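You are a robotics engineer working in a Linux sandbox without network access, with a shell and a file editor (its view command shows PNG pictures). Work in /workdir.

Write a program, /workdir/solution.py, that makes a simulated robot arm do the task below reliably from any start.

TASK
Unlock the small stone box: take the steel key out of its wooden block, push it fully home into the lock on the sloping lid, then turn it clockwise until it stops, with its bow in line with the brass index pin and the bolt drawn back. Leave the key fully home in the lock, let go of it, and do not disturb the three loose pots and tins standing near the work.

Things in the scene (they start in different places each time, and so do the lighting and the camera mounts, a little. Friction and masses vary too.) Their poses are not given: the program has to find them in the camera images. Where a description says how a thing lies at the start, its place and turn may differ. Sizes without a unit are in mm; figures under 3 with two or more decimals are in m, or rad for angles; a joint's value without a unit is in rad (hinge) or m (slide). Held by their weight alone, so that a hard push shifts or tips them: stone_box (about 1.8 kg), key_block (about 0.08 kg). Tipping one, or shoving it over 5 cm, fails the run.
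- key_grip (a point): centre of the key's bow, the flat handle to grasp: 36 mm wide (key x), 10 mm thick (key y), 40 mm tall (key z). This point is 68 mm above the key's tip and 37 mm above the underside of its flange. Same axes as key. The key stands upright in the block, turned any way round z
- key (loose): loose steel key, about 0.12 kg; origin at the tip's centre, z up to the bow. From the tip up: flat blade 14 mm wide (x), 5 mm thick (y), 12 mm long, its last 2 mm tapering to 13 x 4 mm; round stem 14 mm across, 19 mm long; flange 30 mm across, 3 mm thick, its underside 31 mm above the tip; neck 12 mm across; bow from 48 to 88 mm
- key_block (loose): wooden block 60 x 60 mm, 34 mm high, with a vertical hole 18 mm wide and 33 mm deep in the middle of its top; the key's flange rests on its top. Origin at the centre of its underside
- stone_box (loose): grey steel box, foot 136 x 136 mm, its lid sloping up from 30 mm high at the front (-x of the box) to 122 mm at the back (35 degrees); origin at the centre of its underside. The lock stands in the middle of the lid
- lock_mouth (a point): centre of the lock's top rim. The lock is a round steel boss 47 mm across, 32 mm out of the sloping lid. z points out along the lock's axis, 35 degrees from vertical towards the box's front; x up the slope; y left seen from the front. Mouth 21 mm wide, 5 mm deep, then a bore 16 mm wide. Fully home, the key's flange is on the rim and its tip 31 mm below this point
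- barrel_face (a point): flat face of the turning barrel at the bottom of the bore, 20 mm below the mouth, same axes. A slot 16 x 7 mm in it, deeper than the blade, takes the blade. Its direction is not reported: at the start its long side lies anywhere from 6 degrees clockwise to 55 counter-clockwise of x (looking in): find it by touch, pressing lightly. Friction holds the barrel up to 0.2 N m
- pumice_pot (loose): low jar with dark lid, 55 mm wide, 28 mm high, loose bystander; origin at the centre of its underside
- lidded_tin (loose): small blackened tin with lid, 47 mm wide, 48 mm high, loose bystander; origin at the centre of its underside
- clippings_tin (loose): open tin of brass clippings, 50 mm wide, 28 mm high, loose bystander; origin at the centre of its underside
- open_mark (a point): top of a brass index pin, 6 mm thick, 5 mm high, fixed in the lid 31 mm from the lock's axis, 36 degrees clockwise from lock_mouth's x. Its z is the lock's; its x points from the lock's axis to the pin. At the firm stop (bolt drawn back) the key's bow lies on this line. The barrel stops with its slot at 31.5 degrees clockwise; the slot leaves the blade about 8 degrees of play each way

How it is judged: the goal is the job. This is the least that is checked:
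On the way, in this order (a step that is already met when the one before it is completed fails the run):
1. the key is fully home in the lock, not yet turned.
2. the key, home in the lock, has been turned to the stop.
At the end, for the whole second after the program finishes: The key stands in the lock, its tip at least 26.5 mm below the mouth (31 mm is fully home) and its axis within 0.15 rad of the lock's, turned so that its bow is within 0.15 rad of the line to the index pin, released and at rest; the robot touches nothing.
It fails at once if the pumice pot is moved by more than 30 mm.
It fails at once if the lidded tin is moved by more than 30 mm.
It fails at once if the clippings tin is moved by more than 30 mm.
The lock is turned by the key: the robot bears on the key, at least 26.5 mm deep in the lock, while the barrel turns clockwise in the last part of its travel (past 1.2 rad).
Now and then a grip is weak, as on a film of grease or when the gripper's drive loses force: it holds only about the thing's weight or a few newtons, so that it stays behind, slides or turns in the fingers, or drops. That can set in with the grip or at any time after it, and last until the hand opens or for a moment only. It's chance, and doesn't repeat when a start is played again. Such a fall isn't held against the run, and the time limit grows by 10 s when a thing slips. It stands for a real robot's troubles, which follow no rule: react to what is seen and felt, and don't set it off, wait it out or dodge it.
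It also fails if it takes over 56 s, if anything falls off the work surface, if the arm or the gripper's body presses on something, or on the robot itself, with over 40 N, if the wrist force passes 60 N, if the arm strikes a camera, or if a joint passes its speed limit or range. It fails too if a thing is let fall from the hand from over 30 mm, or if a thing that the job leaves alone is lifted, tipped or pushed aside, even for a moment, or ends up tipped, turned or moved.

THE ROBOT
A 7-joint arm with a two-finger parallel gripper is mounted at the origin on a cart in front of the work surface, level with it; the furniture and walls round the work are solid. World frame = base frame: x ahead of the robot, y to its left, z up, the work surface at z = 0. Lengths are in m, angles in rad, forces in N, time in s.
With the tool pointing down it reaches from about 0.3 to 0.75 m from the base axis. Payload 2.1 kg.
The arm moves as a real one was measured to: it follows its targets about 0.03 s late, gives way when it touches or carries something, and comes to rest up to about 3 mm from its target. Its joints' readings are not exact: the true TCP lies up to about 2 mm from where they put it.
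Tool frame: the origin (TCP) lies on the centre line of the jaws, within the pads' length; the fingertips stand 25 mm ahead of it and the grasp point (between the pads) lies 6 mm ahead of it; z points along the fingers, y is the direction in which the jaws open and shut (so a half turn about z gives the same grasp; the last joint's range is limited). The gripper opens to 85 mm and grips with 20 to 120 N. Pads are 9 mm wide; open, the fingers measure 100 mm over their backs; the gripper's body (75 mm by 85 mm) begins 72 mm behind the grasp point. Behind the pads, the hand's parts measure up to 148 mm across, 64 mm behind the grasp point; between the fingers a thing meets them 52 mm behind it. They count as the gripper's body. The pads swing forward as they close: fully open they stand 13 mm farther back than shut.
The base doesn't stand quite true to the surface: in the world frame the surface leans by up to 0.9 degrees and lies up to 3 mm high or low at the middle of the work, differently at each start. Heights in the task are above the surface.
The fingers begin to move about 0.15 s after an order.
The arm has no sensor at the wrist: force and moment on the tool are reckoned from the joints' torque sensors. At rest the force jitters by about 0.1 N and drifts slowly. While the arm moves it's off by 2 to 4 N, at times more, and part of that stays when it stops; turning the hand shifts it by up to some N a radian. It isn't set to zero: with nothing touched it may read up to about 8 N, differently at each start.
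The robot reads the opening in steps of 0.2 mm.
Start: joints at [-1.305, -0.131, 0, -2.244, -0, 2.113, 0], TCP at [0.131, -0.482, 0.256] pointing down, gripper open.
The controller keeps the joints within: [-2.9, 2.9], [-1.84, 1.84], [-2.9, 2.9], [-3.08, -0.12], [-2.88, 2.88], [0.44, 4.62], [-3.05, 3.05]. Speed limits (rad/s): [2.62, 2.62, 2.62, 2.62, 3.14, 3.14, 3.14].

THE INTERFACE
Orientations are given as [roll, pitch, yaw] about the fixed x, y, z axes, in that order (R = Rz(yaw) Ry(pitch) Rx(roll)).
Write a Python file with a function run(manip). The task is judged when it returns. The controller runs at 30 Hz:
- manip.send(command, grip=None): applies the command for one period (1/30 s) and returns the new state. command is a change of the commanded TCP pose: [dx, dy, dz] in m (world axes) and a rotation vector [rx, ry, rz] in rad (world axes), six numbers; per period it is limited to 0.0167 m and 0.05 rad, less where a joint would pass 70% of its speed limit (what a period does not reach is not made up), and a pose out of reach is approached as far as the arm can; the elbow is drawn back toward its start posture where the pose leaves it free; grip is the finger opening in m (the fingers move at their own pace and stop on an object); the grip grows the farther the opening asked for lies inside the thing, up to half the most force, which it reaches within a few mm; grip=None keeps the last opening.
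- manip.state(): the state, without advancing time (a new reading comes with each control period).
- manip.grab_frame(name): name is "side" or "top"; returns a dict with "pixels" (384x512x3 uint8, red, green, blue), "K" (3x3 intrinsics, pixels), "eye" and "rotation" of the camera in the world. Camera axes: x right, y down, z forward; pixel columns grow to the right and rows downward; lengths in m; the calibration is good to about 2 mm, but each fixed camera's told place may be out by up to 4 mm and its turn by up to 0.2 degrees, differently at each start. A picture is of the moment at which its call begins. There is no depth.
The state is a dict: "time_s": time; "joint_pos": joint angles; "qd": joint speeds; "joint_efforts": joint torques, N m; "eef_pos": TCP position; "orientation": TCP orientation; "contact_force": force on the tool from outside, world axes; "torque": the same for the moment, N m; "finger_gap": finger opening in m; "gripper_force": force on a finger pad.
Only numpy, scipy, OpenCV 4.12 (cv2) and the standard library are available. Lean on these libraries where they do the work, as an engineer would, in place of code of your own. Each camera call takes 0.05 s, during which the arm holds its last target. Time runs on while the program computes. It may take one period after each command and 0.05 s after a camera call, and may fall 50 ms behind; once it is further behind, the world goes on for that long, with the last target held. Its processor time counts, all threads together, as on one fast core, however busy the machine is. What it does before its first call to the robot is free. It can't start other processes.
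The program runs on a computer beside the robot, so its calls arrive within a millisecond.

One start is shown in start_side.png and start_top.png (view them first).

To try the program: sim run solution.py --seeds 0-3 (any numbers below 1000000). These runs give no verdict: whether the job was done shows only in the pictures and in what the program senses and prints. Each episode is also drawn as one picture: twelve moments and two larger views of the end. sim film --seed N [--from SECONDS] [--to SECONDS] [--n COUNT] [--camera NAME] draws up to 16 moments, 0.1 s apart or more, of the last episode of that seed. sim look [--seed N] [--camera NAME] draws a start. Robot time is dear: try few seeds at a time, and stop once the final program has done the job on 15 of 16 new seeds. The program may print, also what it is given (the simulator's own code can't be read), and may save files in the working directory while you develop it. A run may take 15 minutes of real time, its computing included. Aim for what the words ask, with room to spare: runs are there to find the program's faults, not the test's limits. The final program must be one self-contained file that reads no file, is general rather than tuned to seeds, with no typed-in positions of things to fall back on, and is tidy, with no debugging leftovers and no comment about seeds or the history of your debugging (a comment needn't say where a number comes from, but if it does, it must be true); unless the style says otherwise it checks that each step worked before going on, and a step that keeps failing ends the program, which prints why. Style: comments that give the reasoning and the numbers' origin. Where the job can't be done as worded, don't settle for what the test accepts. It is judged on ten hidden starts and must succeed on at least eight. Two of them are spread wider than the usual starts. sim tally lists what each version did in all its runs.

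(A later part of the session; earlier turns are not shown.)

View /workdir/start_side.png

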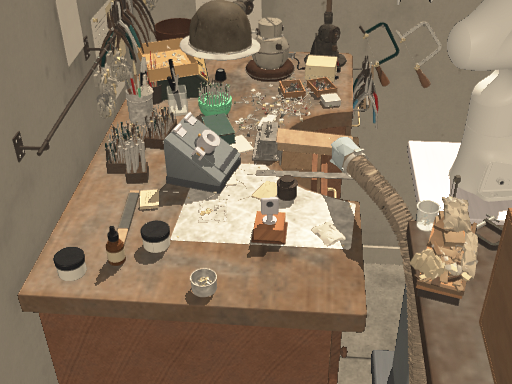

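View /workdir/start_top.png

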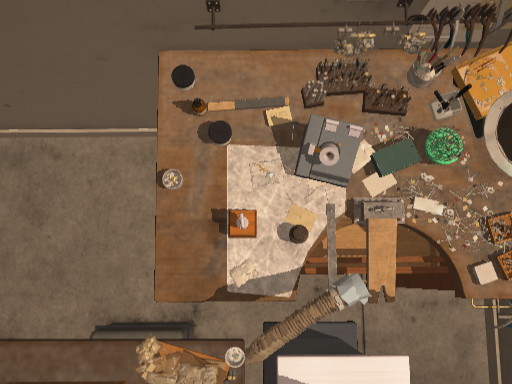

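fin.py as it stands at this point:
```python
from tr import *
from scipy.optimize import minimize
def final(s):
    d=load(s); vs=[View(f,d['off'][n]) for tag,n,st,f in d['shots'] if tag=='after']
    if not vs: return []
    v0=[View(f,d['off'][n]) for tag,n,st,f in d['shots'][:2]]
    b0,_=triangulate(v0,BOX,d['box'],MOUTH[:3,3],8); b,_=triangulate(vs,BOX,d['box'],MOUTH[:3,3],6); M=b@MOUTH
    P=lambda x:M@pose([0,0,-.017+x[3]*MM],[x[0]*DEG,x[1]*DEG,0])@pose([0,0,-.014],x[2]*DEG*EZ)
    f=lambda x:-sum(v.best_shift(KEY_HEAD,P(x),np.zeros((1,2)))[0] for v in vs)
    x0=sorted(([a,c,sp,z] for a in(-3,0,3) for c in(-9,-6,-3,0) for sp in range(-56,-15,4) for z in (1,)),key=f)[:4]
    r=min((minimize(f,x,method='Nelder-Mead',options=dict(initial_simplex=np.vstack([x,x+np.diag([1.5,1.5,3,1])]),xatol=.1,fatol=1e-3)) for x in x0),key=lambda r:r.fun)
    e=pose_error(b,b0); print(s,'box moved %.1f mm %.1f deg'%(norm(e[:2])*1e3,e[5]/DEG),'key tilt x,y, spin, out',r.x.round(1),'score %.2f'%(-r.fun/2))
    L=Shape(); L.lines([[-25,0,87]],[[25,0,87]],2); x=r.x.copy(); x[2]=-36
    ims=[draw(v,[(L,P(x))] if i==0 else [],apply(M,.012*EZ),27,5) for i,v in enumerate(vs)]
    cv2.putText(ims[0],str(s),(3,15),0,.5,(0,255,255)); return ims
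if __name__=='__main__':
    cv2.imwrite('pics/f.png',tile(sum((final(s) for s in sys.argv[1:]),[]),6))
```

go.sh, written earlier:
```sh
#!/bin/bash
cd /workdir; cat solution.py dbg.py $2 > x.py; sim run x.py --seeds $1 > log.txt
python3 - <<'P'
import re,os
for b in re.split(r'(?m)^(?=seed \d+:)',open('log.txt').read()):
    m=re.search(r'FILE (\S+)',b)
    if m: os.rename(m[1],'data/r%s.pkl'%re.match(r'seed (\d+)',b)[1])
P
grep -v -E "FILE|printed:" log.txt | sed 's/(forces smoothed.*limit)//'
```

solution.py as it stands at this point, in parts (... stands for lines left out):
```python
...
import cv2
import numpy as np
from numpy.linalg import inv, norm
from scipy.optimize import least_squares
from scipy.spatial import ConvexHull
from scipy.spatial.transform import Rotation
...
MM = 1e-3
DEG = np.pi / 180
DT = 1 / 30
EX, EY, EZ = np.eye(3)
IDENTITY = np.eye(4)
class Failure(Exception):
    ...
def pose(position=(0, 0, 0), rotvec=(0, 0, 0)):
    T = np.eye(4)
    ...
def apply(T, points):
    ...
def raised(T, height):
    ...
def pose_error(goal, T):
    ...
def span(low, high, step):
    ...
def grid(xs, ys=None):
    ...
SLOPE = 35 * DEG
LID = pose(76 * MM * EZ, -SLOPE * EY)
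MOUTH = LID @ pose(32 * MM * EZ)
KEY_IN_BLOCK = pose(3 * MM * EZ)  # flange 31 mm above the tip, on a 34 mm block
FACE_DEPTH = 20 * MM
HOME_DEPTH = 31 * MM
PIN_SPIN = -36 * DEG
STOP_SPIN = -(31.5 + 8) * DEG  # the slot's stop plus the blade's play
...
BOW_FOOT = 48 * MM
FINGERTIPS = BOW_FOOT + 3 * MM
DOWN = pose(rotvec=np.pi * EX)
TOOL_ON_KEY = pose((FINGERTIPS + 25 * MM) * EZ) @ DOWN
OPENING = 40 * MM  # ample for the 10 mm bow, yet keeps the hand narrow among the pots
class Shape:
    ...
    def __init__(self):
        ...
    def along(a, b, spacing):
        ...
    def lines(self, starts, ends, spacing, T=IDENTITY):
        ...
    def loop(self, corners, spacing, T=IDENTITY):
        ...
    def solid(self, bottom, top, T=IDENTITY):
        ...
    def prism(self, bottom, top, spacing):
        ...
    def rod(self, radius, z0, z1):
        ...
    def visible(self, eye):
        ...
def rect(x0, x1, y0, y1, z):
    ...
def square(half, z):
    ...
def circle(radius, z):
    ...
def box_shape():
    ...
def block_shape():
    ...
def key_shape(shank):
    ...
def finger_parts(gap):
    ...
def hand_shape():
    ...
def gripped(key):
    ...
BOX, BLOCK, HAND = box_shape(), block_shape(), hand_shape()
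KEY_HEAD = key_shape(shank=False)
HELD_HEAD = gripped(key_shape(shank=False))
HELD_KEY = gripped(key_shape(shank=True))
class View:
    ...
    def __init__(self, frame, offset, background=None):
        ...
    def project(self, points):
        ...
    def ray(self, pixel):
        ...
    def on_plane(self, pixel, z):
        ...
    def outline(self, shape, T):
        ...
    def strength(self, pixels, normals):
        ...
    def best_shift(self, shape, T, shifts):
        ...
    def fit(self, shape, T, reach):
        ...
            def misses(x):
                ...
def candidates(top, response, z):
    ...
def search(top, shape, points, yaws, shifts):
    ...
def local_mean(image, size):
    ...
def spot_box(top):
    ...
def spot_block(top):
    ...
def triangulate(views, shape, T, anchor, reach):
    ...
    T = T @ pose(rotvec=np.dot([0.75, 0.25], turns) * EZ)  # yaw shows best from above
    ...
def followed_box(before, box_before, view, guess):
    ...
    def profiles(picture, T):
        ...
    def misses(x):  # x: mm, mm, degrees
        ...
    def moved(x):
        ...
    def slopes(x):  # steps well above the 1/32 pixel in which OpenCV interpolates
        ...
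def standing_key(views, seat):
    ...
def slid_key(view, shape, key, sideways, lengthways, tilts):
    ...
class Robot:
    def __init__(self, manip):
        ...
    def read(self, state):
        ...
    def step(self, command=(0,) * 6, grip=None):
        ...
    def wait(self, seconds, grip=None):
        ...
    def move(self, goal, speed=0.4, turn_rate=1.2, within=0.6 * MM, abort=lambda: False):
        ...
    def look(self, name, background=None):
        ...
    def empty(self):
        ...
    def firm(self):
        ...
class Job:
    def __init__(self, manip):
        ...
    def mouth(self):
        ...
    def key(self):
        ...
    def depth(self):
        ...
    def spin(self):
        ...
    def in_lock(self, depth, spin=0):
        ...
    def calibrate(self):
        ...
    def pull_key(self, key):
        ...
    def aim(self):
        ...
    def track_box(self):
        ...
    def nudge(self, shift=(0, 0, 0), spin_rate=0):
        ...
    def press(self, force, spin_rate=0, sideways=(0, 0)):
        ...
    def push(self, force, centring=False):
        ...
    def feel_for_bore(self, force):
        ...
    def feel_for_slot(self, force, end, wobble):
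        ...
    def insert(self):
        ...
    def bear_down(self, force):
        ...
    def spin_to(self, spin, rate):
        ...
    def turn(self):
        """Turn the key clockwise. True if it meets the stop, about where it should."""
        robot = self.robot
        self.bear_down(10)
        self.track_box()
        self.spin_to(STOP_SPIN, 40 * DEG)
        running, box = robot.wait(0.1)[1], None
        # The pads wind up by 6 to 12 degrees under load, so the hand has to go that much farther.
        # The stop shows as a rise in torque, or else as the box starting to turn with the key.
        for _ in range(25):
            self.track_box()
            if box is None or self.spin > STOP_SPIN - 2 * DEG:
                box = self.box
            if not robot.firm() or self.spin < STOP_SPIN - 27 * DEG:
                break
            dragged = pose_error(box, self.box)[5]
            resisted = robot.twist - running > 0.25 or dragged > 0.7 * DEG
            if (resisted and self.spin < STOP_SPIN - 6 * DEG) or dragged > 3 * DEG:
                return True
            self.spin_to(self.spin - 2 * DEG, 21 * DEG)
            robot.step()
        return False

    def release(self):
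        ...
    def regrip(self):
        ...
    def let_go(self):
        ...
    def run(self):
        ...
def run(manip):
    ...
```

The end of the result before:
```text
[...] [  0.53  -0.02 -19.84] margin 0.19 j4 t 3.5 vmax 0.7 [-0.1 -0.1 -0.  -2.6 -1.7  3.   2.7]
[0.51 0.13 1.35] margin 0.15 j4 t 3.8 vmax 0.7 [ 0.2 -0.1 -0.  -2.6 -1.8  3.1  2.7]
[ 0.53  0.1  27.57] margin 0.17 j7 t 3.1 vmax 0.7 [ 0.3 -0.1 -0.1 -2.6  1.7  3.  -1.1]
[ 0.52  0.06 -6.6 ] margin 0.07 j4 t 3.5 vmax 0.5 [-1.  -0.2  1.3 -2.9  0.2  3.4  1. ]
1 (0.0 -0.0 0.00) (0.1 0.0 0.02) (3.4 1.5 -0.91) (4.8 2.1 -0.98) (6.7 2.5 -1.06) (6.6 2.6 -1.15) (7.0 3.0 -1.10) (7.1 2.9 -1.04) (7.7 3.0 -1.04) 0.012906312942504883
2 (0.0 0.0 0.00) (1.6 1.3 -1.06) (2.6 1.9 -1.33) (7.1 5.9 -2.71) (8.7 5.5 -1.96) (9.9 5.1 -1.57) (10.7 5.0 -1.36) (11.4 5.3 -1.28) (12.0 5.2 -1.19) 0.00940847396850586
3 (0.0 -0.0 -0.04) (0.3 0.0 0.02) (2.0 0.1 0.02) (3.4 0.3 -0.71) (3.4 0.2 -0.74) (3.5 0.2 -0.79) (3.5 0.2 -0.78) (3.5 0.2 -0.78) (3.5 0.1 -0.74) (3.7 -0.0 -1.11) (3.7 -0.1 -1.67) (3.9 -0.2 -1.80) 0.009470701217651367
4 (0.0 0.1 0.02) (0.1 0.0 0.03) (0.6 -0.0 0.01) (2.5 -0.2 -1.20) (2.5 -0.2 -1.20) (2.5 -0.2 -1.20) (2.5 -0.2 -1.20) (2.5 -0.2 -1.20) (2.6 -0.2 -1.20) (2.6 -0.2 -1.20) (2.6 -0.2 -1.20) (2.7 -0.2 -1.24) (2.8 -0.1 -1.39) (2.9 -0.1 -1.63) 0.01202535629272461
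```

```bash
cd /workdir; sed -i 's/dragged > 0.7 \* DEG/dragged > 0.6 * DEG/' solution.py; ./go.sh 5-12 | grep -v drawn; python3 fin.py 5 6 7 8 9 10 11 12
```

View /workdir/pics/f.png

```text
seed 5: ran (26.47 s, 1.31 s of it while the program computed)
  peaks : {'wrist_N': 9.47, 'joint_speed': 0.78}
    3.7 calibrate -> None | key [-4.5 62.1 75.6][ -49.6   41.3 -121.2] F [  0.8 -10.8  -2.6] tw -1.49 gap 39.9/0
      off {'top': array([0.34091592, 0.63957888]), 'side': array([-0.17516346, -0.24912475])} box [608.3 132.2  -1.5][ 0.   0.  -5.4] block [474.7 159.4  -0.9][ 0.  0. 49.]
        fit 0.42/-4.9 fit 0.54/-3.1 fit 0.65/0.5 fit 0.64/0.8 fit 0.72/0.9 fit 0.70/1.4
    8.6 pull_key -> True | key [-61.1  12.4 116.6][-33.1  12.3 -71.9] F [ 1.3 -4.4 -1.4] tw -0.77 gap 8.2/59
        fit 0.66/4.6 fit 0.63/-0.1 slid 0.51(-1.0 1.0 -0)
    12.4 aim -> True | key [1.3 1.3 8.2][ 0.1 -0.   0. ] F [ 0.2  0.  -0.1] tw -0.01 gap 8.2/59
      inhand [-2.  -0.   0.6][-0.  0.  0.]
        slid 0.47(-2.0 -0.0 0) slid 0.46(-1.5 0.0 0) slid 0.48(0.0 0.3 0) slid 0.52(0.0 0.0 -0) slid 0.52(0.0 0.0 -0) slid 0.52(0.0 0.3 -0)
    15.0 push -> None | key [  0.3   0.1 -20.4][-0.1 -0.1  0. ] F [-0.5 -1.2  4.5] tw 0.05 gap 8.2/60
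    15.9 feel_for_slot -> True | key [ -0.    0.1 -23.9][-0.1 -0.1 16.2] F [-0.  -0.3  1.4] tw 0.12 gap 8.2/59
    17.3 push -> None | key [  0.1   0.2 -30.4][-0.1 -0.1 16.6] F [-0.  -1.3  4.4] tw 0.27 gap 8.2/59
    17.3 insert -> True | key [  0.1   0.2 -30.4][-0.1 -0.1 16.6] F [-0.  -1.3  4.4] tw 0.27 gap 8.2/59
    20.7 turn -> True | key [ -0.4   0.7 -31.3][  1.8   0.6 -51.4] F [6.2 2.  5.8] tw -1.26 gap 8.2/59
        (17: 1.3 0.4 -0.9 t0.37) (-39: 2.9 0.6 -2.3 t-0.94) (-40: 2.9 0.6 -2.3 t-1.16) (-42: 2.9 0.7 -2.3 t-1.28) (-44: 2.9 0.7 -2.3 t-1.25) (-46: 3.0 0.7 -2.3 t-1.24) (-48: 3.0 0.7 -2.5 t-1.05) (-50: 3.1 0.7 -2.7 t-1.17) (-52: 3.1 0.7 -3.4 t-1.26)
    23.6 let_go -> None | key [-0.8  0.5 51.8][  1.5   0.5 -38.6] F [1.5 1.5 1.3] tw -0.98 gap 39.9/0
    unlocked
    END 23.6
seed 6: ran (28.32 s, 1.32 s of it while the program computed)
  peaks : {'wrist_N': 10.13, 'joint_speed': 0.74}
    3.8 calibrate -> None | key [ 35.3 107.1  44.3][ -47.6   39.  -123.9] F [0.7 3.7 3.3] tw -0.53 gap 39.9/0
      off {'top': array([ 0.26419917, -0.49836326]), 'side': array([-0.08062689,  0.35814522])} box [542.5 129.9   1.5][ 0.   0.  -0.6] block [531.  273.4   0.4][ 0.   0.  77.9]
        fit 0.47/-6.0 fit 0.56/-3.4 fit 0.60/-0.3 fit 0.58/-1.5 fit 0.64/-0.2 fit 0.62/0.0
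    9.6 pull_key -> True | key [ 38.8 143.3  45.1][21.6 28.3 39.8] F [-4.5  2.1  4.3] tw -1.17 gap 8.4/59
        fit 0.56/-1.2 fit 0.60/7.1 slid 0.41(1.0 2.0 0)
    12.9 aim -> True | key [0.9 0.9 8. ][ 0.2  0.  -0.1] F [-0.   0.2 -0. ] tw -0.04 gap 8.4/60
      inhand [-0.7  0.   3.3][0. 0. 0.]
        slid 0.41(-1.0 3.0 -0) slid 0.41(-0.0 3.0 -0) slid 0.41(0.0 0.3 -0) slid 0.36(-0.0 -0.0 0) slid 0.36(-0.0 -0.0 0) slid 0.36(0.3 -0.0 0)
    15.3 push -> None | key [  0.5   1.  -19.2][ 0.1 -0.1 -0.1] F [-0.5  1.6  3.8] tw 0.02 gap 8.4/60
    17.3 feel_for_slot -> True | key [  0.3   1.3 -22.7][ 0.2 -0.  40.4] F [-0.1 -1.8  0.5] tw -0.10 gap 8.4/60
    18.1 push -> None | key [  0.9   1.4 -31.1][ 0.1 -0.1 40.6] F [-2.  -1.8  6.1] tw -0.14 gap 8.4/60
    18.1 insert -> True | key [  0.9   1.4 -31.1][ 0.1 -0.1 40.6] F [-2.  -1.8  6.1] tw -0.14 gap 8.4/60
    22.6 turn -> True | key [ -1.3   3.9 -29.6][  1.7   0.7 -55.3] F [5.4 4.1 4.7] tw 0.34 gap 8.4/63
        (41: 3.6 0.7 -0.5 t-0.09) (-39: 4.4 0.5 -1.6 t0.22) (-41: 4.4 0.5 -1.6 t0.40) (-43: 4.4 0.5 -1.6 t0.35) (-45: 4.4 0.5 -1.6 t0.30) (-47: 4.4 0.5 -1.6 t0.25) (-49: 4.4 0.5 -1.6 t0.23) (-51: 4.4 0.5 -1.6 t0.16) (-53: 4.5 0.6 -1.6 t0.23) (-54: 4.6 0.6 -2.1 t0.32) (-56: 4.8 0.4 -3.0 t0.34)
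    25.5 let_go -> None | key [-2.6  1.9 53.8][  1.4   0.6 -42.5] F [3.7 3.1 1.6] tw -0.10 gap 39.9/0
    unlocked
    END 25.5
seed 7: ran (27.87 s, 1.28 s of it while the program computed)
  peaks : {'wrist_N': 10.99, 'joint_speed': 0.77}
    3.9 calibrate -> None | key [-18.9 111.2  82.7][ -50.5   42.4 -120. ] F [ 0.4 -6.7 -1.9] tw -0.21 gap 39.9/0
      off {'top': array([ 0.01652728, -0.49700792]), 'side': array([-0.66227498, -0.26595124])} box [607.1 141.7   1.2][ 0.   0.  -7.7] block [447.  318.8   1.5][0.  0.  7.2]
        fit 0.41/-4.4 fit 0.51/-3.7 fit 0.61/0.2 fit 0.62/0.6 fit 0.59/1.2 fit 0.59/1.0
    9.0 pull_key -> True | key [-99.3 154.2 144.9][-13.8  32.5 -24.6] F [ 0.3 -1.1  0.8] tw -0.06 gap 8.2/59
        fit 0.59/-5.2 fit 0.55/-5.9 slid 0.44(-1.0 0.0 0)
    12.8 aim -> True | key [1.2 1.2 8. ][ 0.1 -0.   0. ] F [-0.1 -0.1 -0.1] tw -0.00 gap 8.2/59
      inhand [-0.9 -0.   0.6][0. 0. 0.]
        slid 0.53(-1.0 -0.0 0) slid 0.53(-1.5 0.0 0) slid 0.53(-0.3 0.3 0) slid 0.54(1.0 0.0 0) slid 0.54(0.0 0.0 0) slid 0.55(-0.6 0.3 0)
    15.6 push -> None | key [ -0.3  -0.  -19.9][ 0. -0.  0.] F [-2.2 -4.3  4.7] tw -0.12 gap 8.2/60
    16.7 feel_for_slot -> True | key [ -0.5   0.1 -23.4][ 0.1 -0.  21.6] F [-2.5 -2.2  1.2] tw 0.15 gap 8.2/60
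    18.3 push -> None | key [ -0.1   0.2 -31. ][ 0.1 -0.1 22. ] F [-3.  -2.7  4.1] tw 0.22 gap 8.2/61
    18.3 insert -> True | key [ -0.1   0.2 -31. ][ 0.1 -0.1 22. ] F [-3.  -2.7  4.1] tw 0.22 gap 8.2/61
    22.1 turn -> True | key [ -0.7   0.7 -31. ][  1.6   0.2 -54.4] F [ 5.2 -2.3  8. ] tw 0.16 gap 8.2/64
        (22: 2.0 0.4 -1.1 t0.20) (-39: 3.2 0.7 -1.8 t0.03) (-41: 3.2 0.7 -1.8 t0.01) (-43: 3.2 0.7 -1.8 t0.04) (-45: 3.2 0.7 -1.8 t-0.02) (-47: 3.3 0.6 -1.9 t-0.01) (-49: 3.3 0.6 -1.9 t0.02) (-51: 3.3 0.6 -1.9 t0.07) (-53: 3.4 0.6 -2.0 t0.13) (-55: 3.6 0.7 -2.4 t0.16)
    25.0 let_go -> None | key [-1.3  0.3 51.6][  1.3   0.  -41.6] F [ 3.9 -1.7  2. ] tw -0.18 gap 39.9/0
    unlocked
    END 25.0
seed 8: ran (28.99 s, 1.32 s of it while the program computed)
  peaks : {'wrist_N': 9.93, 'joint_speed': 0.72}
    3.8 calibrate -> None | key [ 26.7 156.4  52.3][ -40.1   31.3 -133.6] F [-0.2  1.  -0.3] tw 0.06 gap 39.9/0
      off {'top': array([0.74490082, 0.36149662]), 'side': array([ 0.70147652, -3.2030033 ])} box [610.5  90.4  -0.3][ 0.   0.  16.5] block [443.4 347.    0.5][ 0.  0. 23.]
        fit 0.44/-3.3 fit 0.56/-2.9 fit 0.66/0.7 fit 0.58/-0.1 fit 0.61/-1.0 fit 0.57/-1.0
    9.2 pull_key -> True | key [-21.1 293.4  90.1][-16.4  31.4 -29.5] F [ 7.5 -2.4 -0.4] tw -0.38 gap 8.2/60
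        fit 0.64/-0.6 fit 0.50/8.3 slid 0.36(-1.0 -0.0 -0)
    13.4 aim -> True | key [ 0.5 -0.   8. ][-0.1 -0.   0. ] F [-0.  -0.3  0.1] tw 0.02 gap 8.2/60
      inhand [-0.7 -0.  -1.2][-0.  0. -0.]
        slid 0.31(-2.0 0.0 0) slid 0.31(-3.4 0.2 4) slid 0.32(-0.3 -0.6 0) slid 0.41(1.0 -0.0 0) slid 0.41(1.5 0.0 0) slid 0.42(0.6 -0.6 0)
    16.3 push -> None | key [  1.8  -0.1 -19.7][-0.  -0.1 -0.1] F [-0.6 -0.3  1.5] tw 0.06 gap 8.2/60
    18.2 feel_for_slot -> True | key [  1.   -0.4 -22.7][-0.1 -0.2 39.3] F [3.2 2.3 1.2] tw 0.17 gap 8.2/60
    19.2 push -> None | key [  1.5  -0.6 -31.2][-0.2 -0.1 39.5] F [2.4 3.5 6.7] tw 0.19 gap 8.2/61
    19.2 insert -> True | key [  1.5  -0.6 -31.2][-0.2 -0.1 39.5] F [2.4 3.5 6.7] tw 0.19 gap 8.2/61
    23.3 turn -> True | key [  1.3   0.1 -30.8][  0.9   0.5 -51.7] F [-3.1 -1.1  5.9] tw 0.43 gap 8.2/61
        (40: 0.2 0.4 -0.1 t0.18) (-39: 1.2 0.8 -1.1 t0.32) (-41: 1.4 0.9 -1.3 t0.37) (-42: 1.5 1.0 -1.4 t0.33) (-44: 1.5 1.0 -1.4 t0.32) (-46: 1.6 1.1 -1.4 t0.33) (-48: 1.6 1.2 -1.5 t0.35) (-50: 1.7 1.3 -1.7 t0.39) (-52: 1.9 1.5 -2.1 t0.43)
    26.4 let_go -> None | key [ 0.8  0.5 51.9][  1.1   0.7 -38.9] F [-2.3 -1.   2.9] tw -0.05 gap 39.9/0
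    unlocked
    END 26.4
seed 9: ran (28.49 s, 1.21 s of it while the program computed)
  peaks : {'wrist_N': 11.69, 'joint_speed': 0.73}
    3.8 calibrate -> None | key [ 71.2 175.5  20.3][ -40.3   31.5 -133.5] F [-4.5 -1.8 -2.2] tw -0.16 gap 39.9/0
      off {'top': array([-0.38632636, -2.34807086]), 'side': array([-2.27747727,  3.86521198])} box [626.   40.9   0.3][ 0.   0.  16.1] block [580.3 385.9  -2.3][ 0.   0.  15.4]
        fit 0.48/-3.3 fit 0.51/-3.8 fit 0.61/0.1 fit 0.57/0.2 fit 0.59/-2.6 fit 0.53/-2.3
    8.8 pull_key -> True | key [ 91.8 344.5   7.6][-31.7  15.9 -66.1] F [-2.9  0.8 -1.7] tw 0.16 gap 8.2/59
        fit 0.66/3.1 fit 0.53/-0.6 slid 0.48(-2.0 2.0 0)
    13.1 aim -> True | key [ 0.8 -0.6  8.3][ 0.1 -0.1 -0. ] F [ 0.1  0.1 -0.1] tw 0.01 gap 8.2/60
      inhand [-0.7  0.   0.3][-0.  0. -0.]
        slid 0.43(-2.0 0.0 -0) slid 0.42(-1.5 0.0 -0) slid 0.43(0.0 0.0 -0) slid 0.41(1.0 -0.0 0) slid 0.41(1.5 0.0 0) slid 0.41(0.3 0.3 0)
    15.6 push -> None | key [  2.   -0.9 -19.9][-0.1 -0.3 -0. ] F [1.1 0.9 6.1] tw -0.07 gap 8.2/60
    17.7 feel_for_slot -> True | key [  2.7  -0.9 -24. ][-0.2 -0.3 43.2] F [-0.9  1.7  1. ] tw -0.50 gap 8.2/60
    18.7 push -> None | key [  2.6  -1.4 -31. ][-0.1 -0.2 43.4] F [-1.3  2.8  6.5] tw -0.51 gap 8.2/60
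    18.7 insert -> True | key [  2.6  -1.4 -31. ][-0.1 -0.2 43.4] F [-1.3  2.8  6.5] tw -0.51 gap 8.2/60
    23.0 turn -> True | key [  2.1  -0.5 -30.6][  0.6   0.4 -53.9] F [ 2.  -0.3  3.2] tw 0.64 gap 8.2/62
        (43: 0.4 0.3 0.1 t-0.49) (-39: 3.0 0.2 -0.9 t0.30) (-41: 3.1 0.4 -1.0 t0.39) (-43: 3.3 0.3 -1.0 t0.40) (-45: 3.3 0.3 -1.0 t0.34) (-47: 3.3 0.3 -1.0 t0.37) (-49: 3.3 0.3 -1.0 t0.39) (-51: 3.3 0.3 -1.0 t0.45) (-53: 3.4 0.4 -1.2 t0.52) (-54: 3.6 0.4 -1.7 t0.64)
    25.9 let_go -> None | key [ 1.6  0.3 51.2][  0.7   0.5 -41.2] F [ 1.1 -0.3 -0.3] tw 0.26 gap 39.9/0
    unlocked
    END 25.9
seed 10: ran (25.6 s, 1.23 s of it while the program computed)
  peaks : {'wrist_N': 10.38, 'joint_speed': 0.77}
    3.8 calibrate -> None | key [-42.2 124.   93.2][ -51.6   44.  -118.2] F [4.5 8.5 4.5] tw -1.68 gap 39.9/0
      off {'top': array([-0.34956633, -0.1527651 ]), 'side': array([-0.96307129,  4.17520726])} box [603.7 113.9   6. ][  0.    0.  -10.8] block [401.1 345.3   8.2][ 0.   0.  35.8]
        fit 0.43/-3.9 fit 0.51/-2.6 fit 0.60/0.1 fit 0.57/0.5 fit 0.60/-0.3 fit 0.52/-0.0
    9.4 pull_key -> True | key [-147.   189.7  180. ][20.  29.4 36.6] F [5.2 5.  1.6] tw 0.40 gap 7.9/60
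        fit 0.61/4.0 fit 0.50/-1.0 slid 0.47(1.0 1.0 0)
    12.9 aim -> True | key [1.2 1.3 8.4][ 0.1 -0.1  0. ] F [ 0.   0.2 -0.1] tw -0.01 gap 7.9/60
      inhand [ 2.9 -0.   1. ][-0.  0. -0.]
        slid 0.40(2.0 0.0 0) slid 0.38(1.5 -0.0 0) slid 0.40(0.3 0.0 0) slid 0.42(0.0 1.0 0) slid 0.41(0.0 1.5 0) slid 0.43(0.6 -0.0 0)
    15.4 push -> None | key [  0.5   0.5 -20.4][-0.  -0.2  0. ] F [-2.   0.9  3.4] tw -0.38 gap 7.9/61
    16.1 feel_for_slot -> True | key [ -0.1   0.4 -23.7][ 0.  -0.1 13.5] F [-0.4  0.2 -0.2] tw 0.15 gap 7.9/60
    16.9 push -> None | key [  0.5   0.6 -31.3][ 0.  -0.2 13.8] F [-0.8 -0.6  4.2] tw 0.22 gap 7.9/61
    16.9 insert -> True | key [  0.5   0.6 -31.3][ 0.  -0.2 13.8] F [-0.8 -0.6  4.2] tw 0.22 gap 7.9/61
    19.9 turn -> True | key [ -1.2  -1.5 -31.1][  1.4   0.5 -47.5] F [ 0.2 -0.9  6.8] tw -0.83 gap 7.9/59
        (14: 1.7 0.3 -0.4 t0.17) (-39: 3.9 0.8 -2.1 t-0.78) (-40: 3.9 0.8 -2.1 t-0.84) (-42: 3.9 0.8 -2.1 t-0.99) (-44: 3.9 0.8 -2.1 t-0.91) (-46: 4.1 0.9 -2.2 t-0.90) (-48: 4.3 1.1 -2.7 t-0.83)
    22.7 let_go -> None | key [-1.4 -0.7 51.4][  1.3   0.5 -36.2] F [-1.5  1.5  0.2] tw -1.11 gap 39.9/0
    unlocked
    END 22.7
seed 11: ran (26.12 s, 1.27 s of it while the program computed)
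  peaks : {'wrist_N': 9.18, 'joint_speed': 0.77}
    3.8 calibrate -> None | key [-30.7  82.7  96. ][ -53.6   46.7 -115.2] F [-5.  -1.6 -3.1] tw -0.21 gap 39.9/0
      off {'top': array([-0.12749857,  2.69717649]), 'side': array([-3.81013301, -1.1217246 ])} box [583.3 138.9  -2.8][  0.    0.  -16.1] block [423.9 269.1  -4.9][ 0.   0.  45.6]
        fit 0.50/-6.0 fit 0.50/-2.8 fit 0.57/-0.3 fit 0.52/0.4 fit 0.63/-2.3 fit 0.43/-2.9
    8.8 pull_key -> True | key [-106.3   81.9  145.5][-21.   28.7 -38.6] F [-4.3  0.7 -0.5] tw -0.02 gap 8.4/58
        fit 0.65/-0.8 fit 0.53/-16.9 slid 0.44(-3.0 2.0 -0)
    12.5 aim -> True | key [0.6 1.6 8.2][ 0.1 -0.   0. ] F [-0.3  0.  -0.1] tw 0.00 gap 8.4/58
      inhand [-2.9 -0.   3.6][ 0.  0. -0.]
        slid 0.34(-2.0 3.0 0) slid 0.33(-3.0 3.0 0) slid 0.34(-0.6 0.0 0) slid 0.34(-0.0 -0.0 0) slid 0.34(-0.0 -0.0 0) slid 0.35(-0.3 0.6 0)
    16.6 push -> None | key [ -0.3   2.  -28.6][ 0.2 -0.   0. ] F [-1.  1.  4.] tw 0.05 gap 8.4/59
    16.6 insert -> True | key [ -0.3   2.  -28.6][ 0.2 -0.   0. ] F [-1.  1.  4.] tw 0.05 gap 8.4/59
    20.2 turn -> True | key [ -0.5   2.9 -28.4][  1.4   0.9 -57.6] F [ 1.9 -0.1  5.3] tw -0.00 gap 8.4/66
        (0: 0.9 -0.2 -0.1 t0.06) (-39: 2.5 -0.4 -1.0 t-0.06) (-41: 2.5 -0.5 -1.0 t-0.06) (-43: 2.6 -0.5 -1.0 t0.00) (-45: 2.6 -0.5 -1.1 t-0.01) (-47: 2.6 -0.5 -1.1 t-0.06) (-49: 2.7 -0.6 -1.1 t-0.03) (-51: 2.7 -0.6 -1.1 t-0.04) (-53: 2.7 -0.6 -1.1 t-0.05) (-55: 2.8 -0.5 -1.3 t-0.04) (-56: 3.0 -0.5 -1.6 t-0.03) (-58: 3.0 -0.6 -2.3 t-0.00)
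    23.1 let_go -> None | key [-1.4  1.4 53.3][  1.2   0.7 -44.8] F [-0.2 -1.7  0.2] tw -0.31 gap 39.9/0
    unlocked
    END 23.1
seed 12: ran (28.82 s, 1.31 s of it while the program computed)
  peaks : {'wrist_N': 8.22, 'joint_speed': 0.78}
    3.9 calibrate -> None | key [-28.2  96.   89.2][ -51.1   43.4 -119. ] F [-0.6  7.  -2.5] tw 0.60 gap 39.9/0
      off {'top': array([ 0.12618679, -0.25375666]), 'side': array([-0.82776622, -0.15903683])} box [565.5 193.1   2.3][ 0.   0.  -9.4] block [380.  337.8  -0.2][ 0.   0.  86.2]
        fit 0.48/-5.3 fit 0.55/-0.9 fit 0.62/0.6 fit 0.65/0.7 fit 0.60/2.2 fit 0.58/2.1
    9.4 pull_key -> True | key [-120.3  113.4  156.3][13.1 32.8 23.2] F [ 1.5  3.3 -3. ] tw -0.50 gap 8.2/59
        fit 0.63/8.1 fit 0.59/-4.7 slid 0.62(-1.0 -2.0 -0)
    12.8 aim -> True | key [0.9 1.6 8.4][ 0.1 -0.   0. ] F [-0.   0.2  0. ] tw 0.00 gap 8.2/59
      inhand [-1.7 -0.  -1.3][ 0.  0. -0.]
        slid 0.42(-2.0 -2.0 -0) slid 0.42(-1.5 -1.5 -0) slid 0.43(-0.0 0.0 -0) slid 0.52(-0.0 1.0 -0) slid 0.51(0.0 -0.0 -0) slid 0.52(0.3 -0.3 -0)
    15.9 push -> None | key [ -0.4  -0.2 -20.6][-0. -0. -0.] F [-0.7 -2.1  4.6] tw -0.09 gap 8.2/59
    17.8 feel_for_slot -> True | key [ -0.3  -1.1 -24.5][-0.   0.  38.2] F [ 1.3 -2.8  1. ] tw -0.82 gap 8.2/59
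    19.2 push -> None | key [ -0.1  -1.1 -31.9][ 0.   0.  38.5] F [ 1.7 -2.6  4.2] tw -0.94 gap 8.2/59
    19.2 insert -> True | key [ -0.1  -1.1 -31.9][ 0.   0.  38.5] F [ 1.7 -2.6  4.2] tw -0.94 gap 8.2/59
    23.0 turn -> True | key [ -0.3  -0.4 -31.8][  1.3   0.5 -49.7] F [ 1.9 -1.3  4.3] tw 0.85 gap 8.2/58
        (39: 0.6 0.2 -0.4 t-1.00) (-40: 2.4 0.9 -1.8 t0.75) (-40: 2.4 0.9 -1.8 t0.83) (-42: 2.4 0.9 -1.8 t0.87) (-44: 2.4 0.9 -1.8 t0.95) (-46: 2.4 1.0 -1.9 t0.90) (-48: 2.5 1.1 -2.0 t0.90) (-50: 2.7 1.2 -2.5 t0.85)
    25.9 let_go -> None | key [-1.1 -0.2 49.9][  1.3   0.3 -36.9] F [0.4 0.9 1.7] tw 0.67 gap 39.9/0
    unlocked
    END 25.9
8 run
5 box moved 2.8 mm -3.3 deg key tilt x,y, spin, out [  0.1  -5.6 -37.6  -1.1] score 0.50
6 box moved 4.8 mm -3.2 deg key tilt x,y, spin, out [ -0.   -5.6 -30.2  -0.3] score 0.42
7 box moved 3.4 mm -2.4 deg key tilt x,y, spin, out [  0.4  -6.8 -32.2  -0.5] score 0.45
8 box moved 2.2 mm -2.7 deg key tilt x,y, spin, out [ -1.7  -6.4 -34.4  -0.1] score 0.50
9 box moved 3.8 mm -2.3 deg key tilt x,y, spin, out [ -2.   -3.2 -32.8   1.2] score 0.44
10 box moved 4.3 mm -2.9 deg key tilt x,y, spin, out [ -0.9  -5.6 -34.   -1. ] score 0.39
11 box moved 3.2 mm -2.7 deg key tilt x,y, spin, out [ -1.4  -5.5 -26.3   0.6] score 0.38
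12 box moved 2.6 mm -2.8 deg key tilt x,y, spin, out [ -1.8  -7.7 -33.3  -0.3] score 0.47
```

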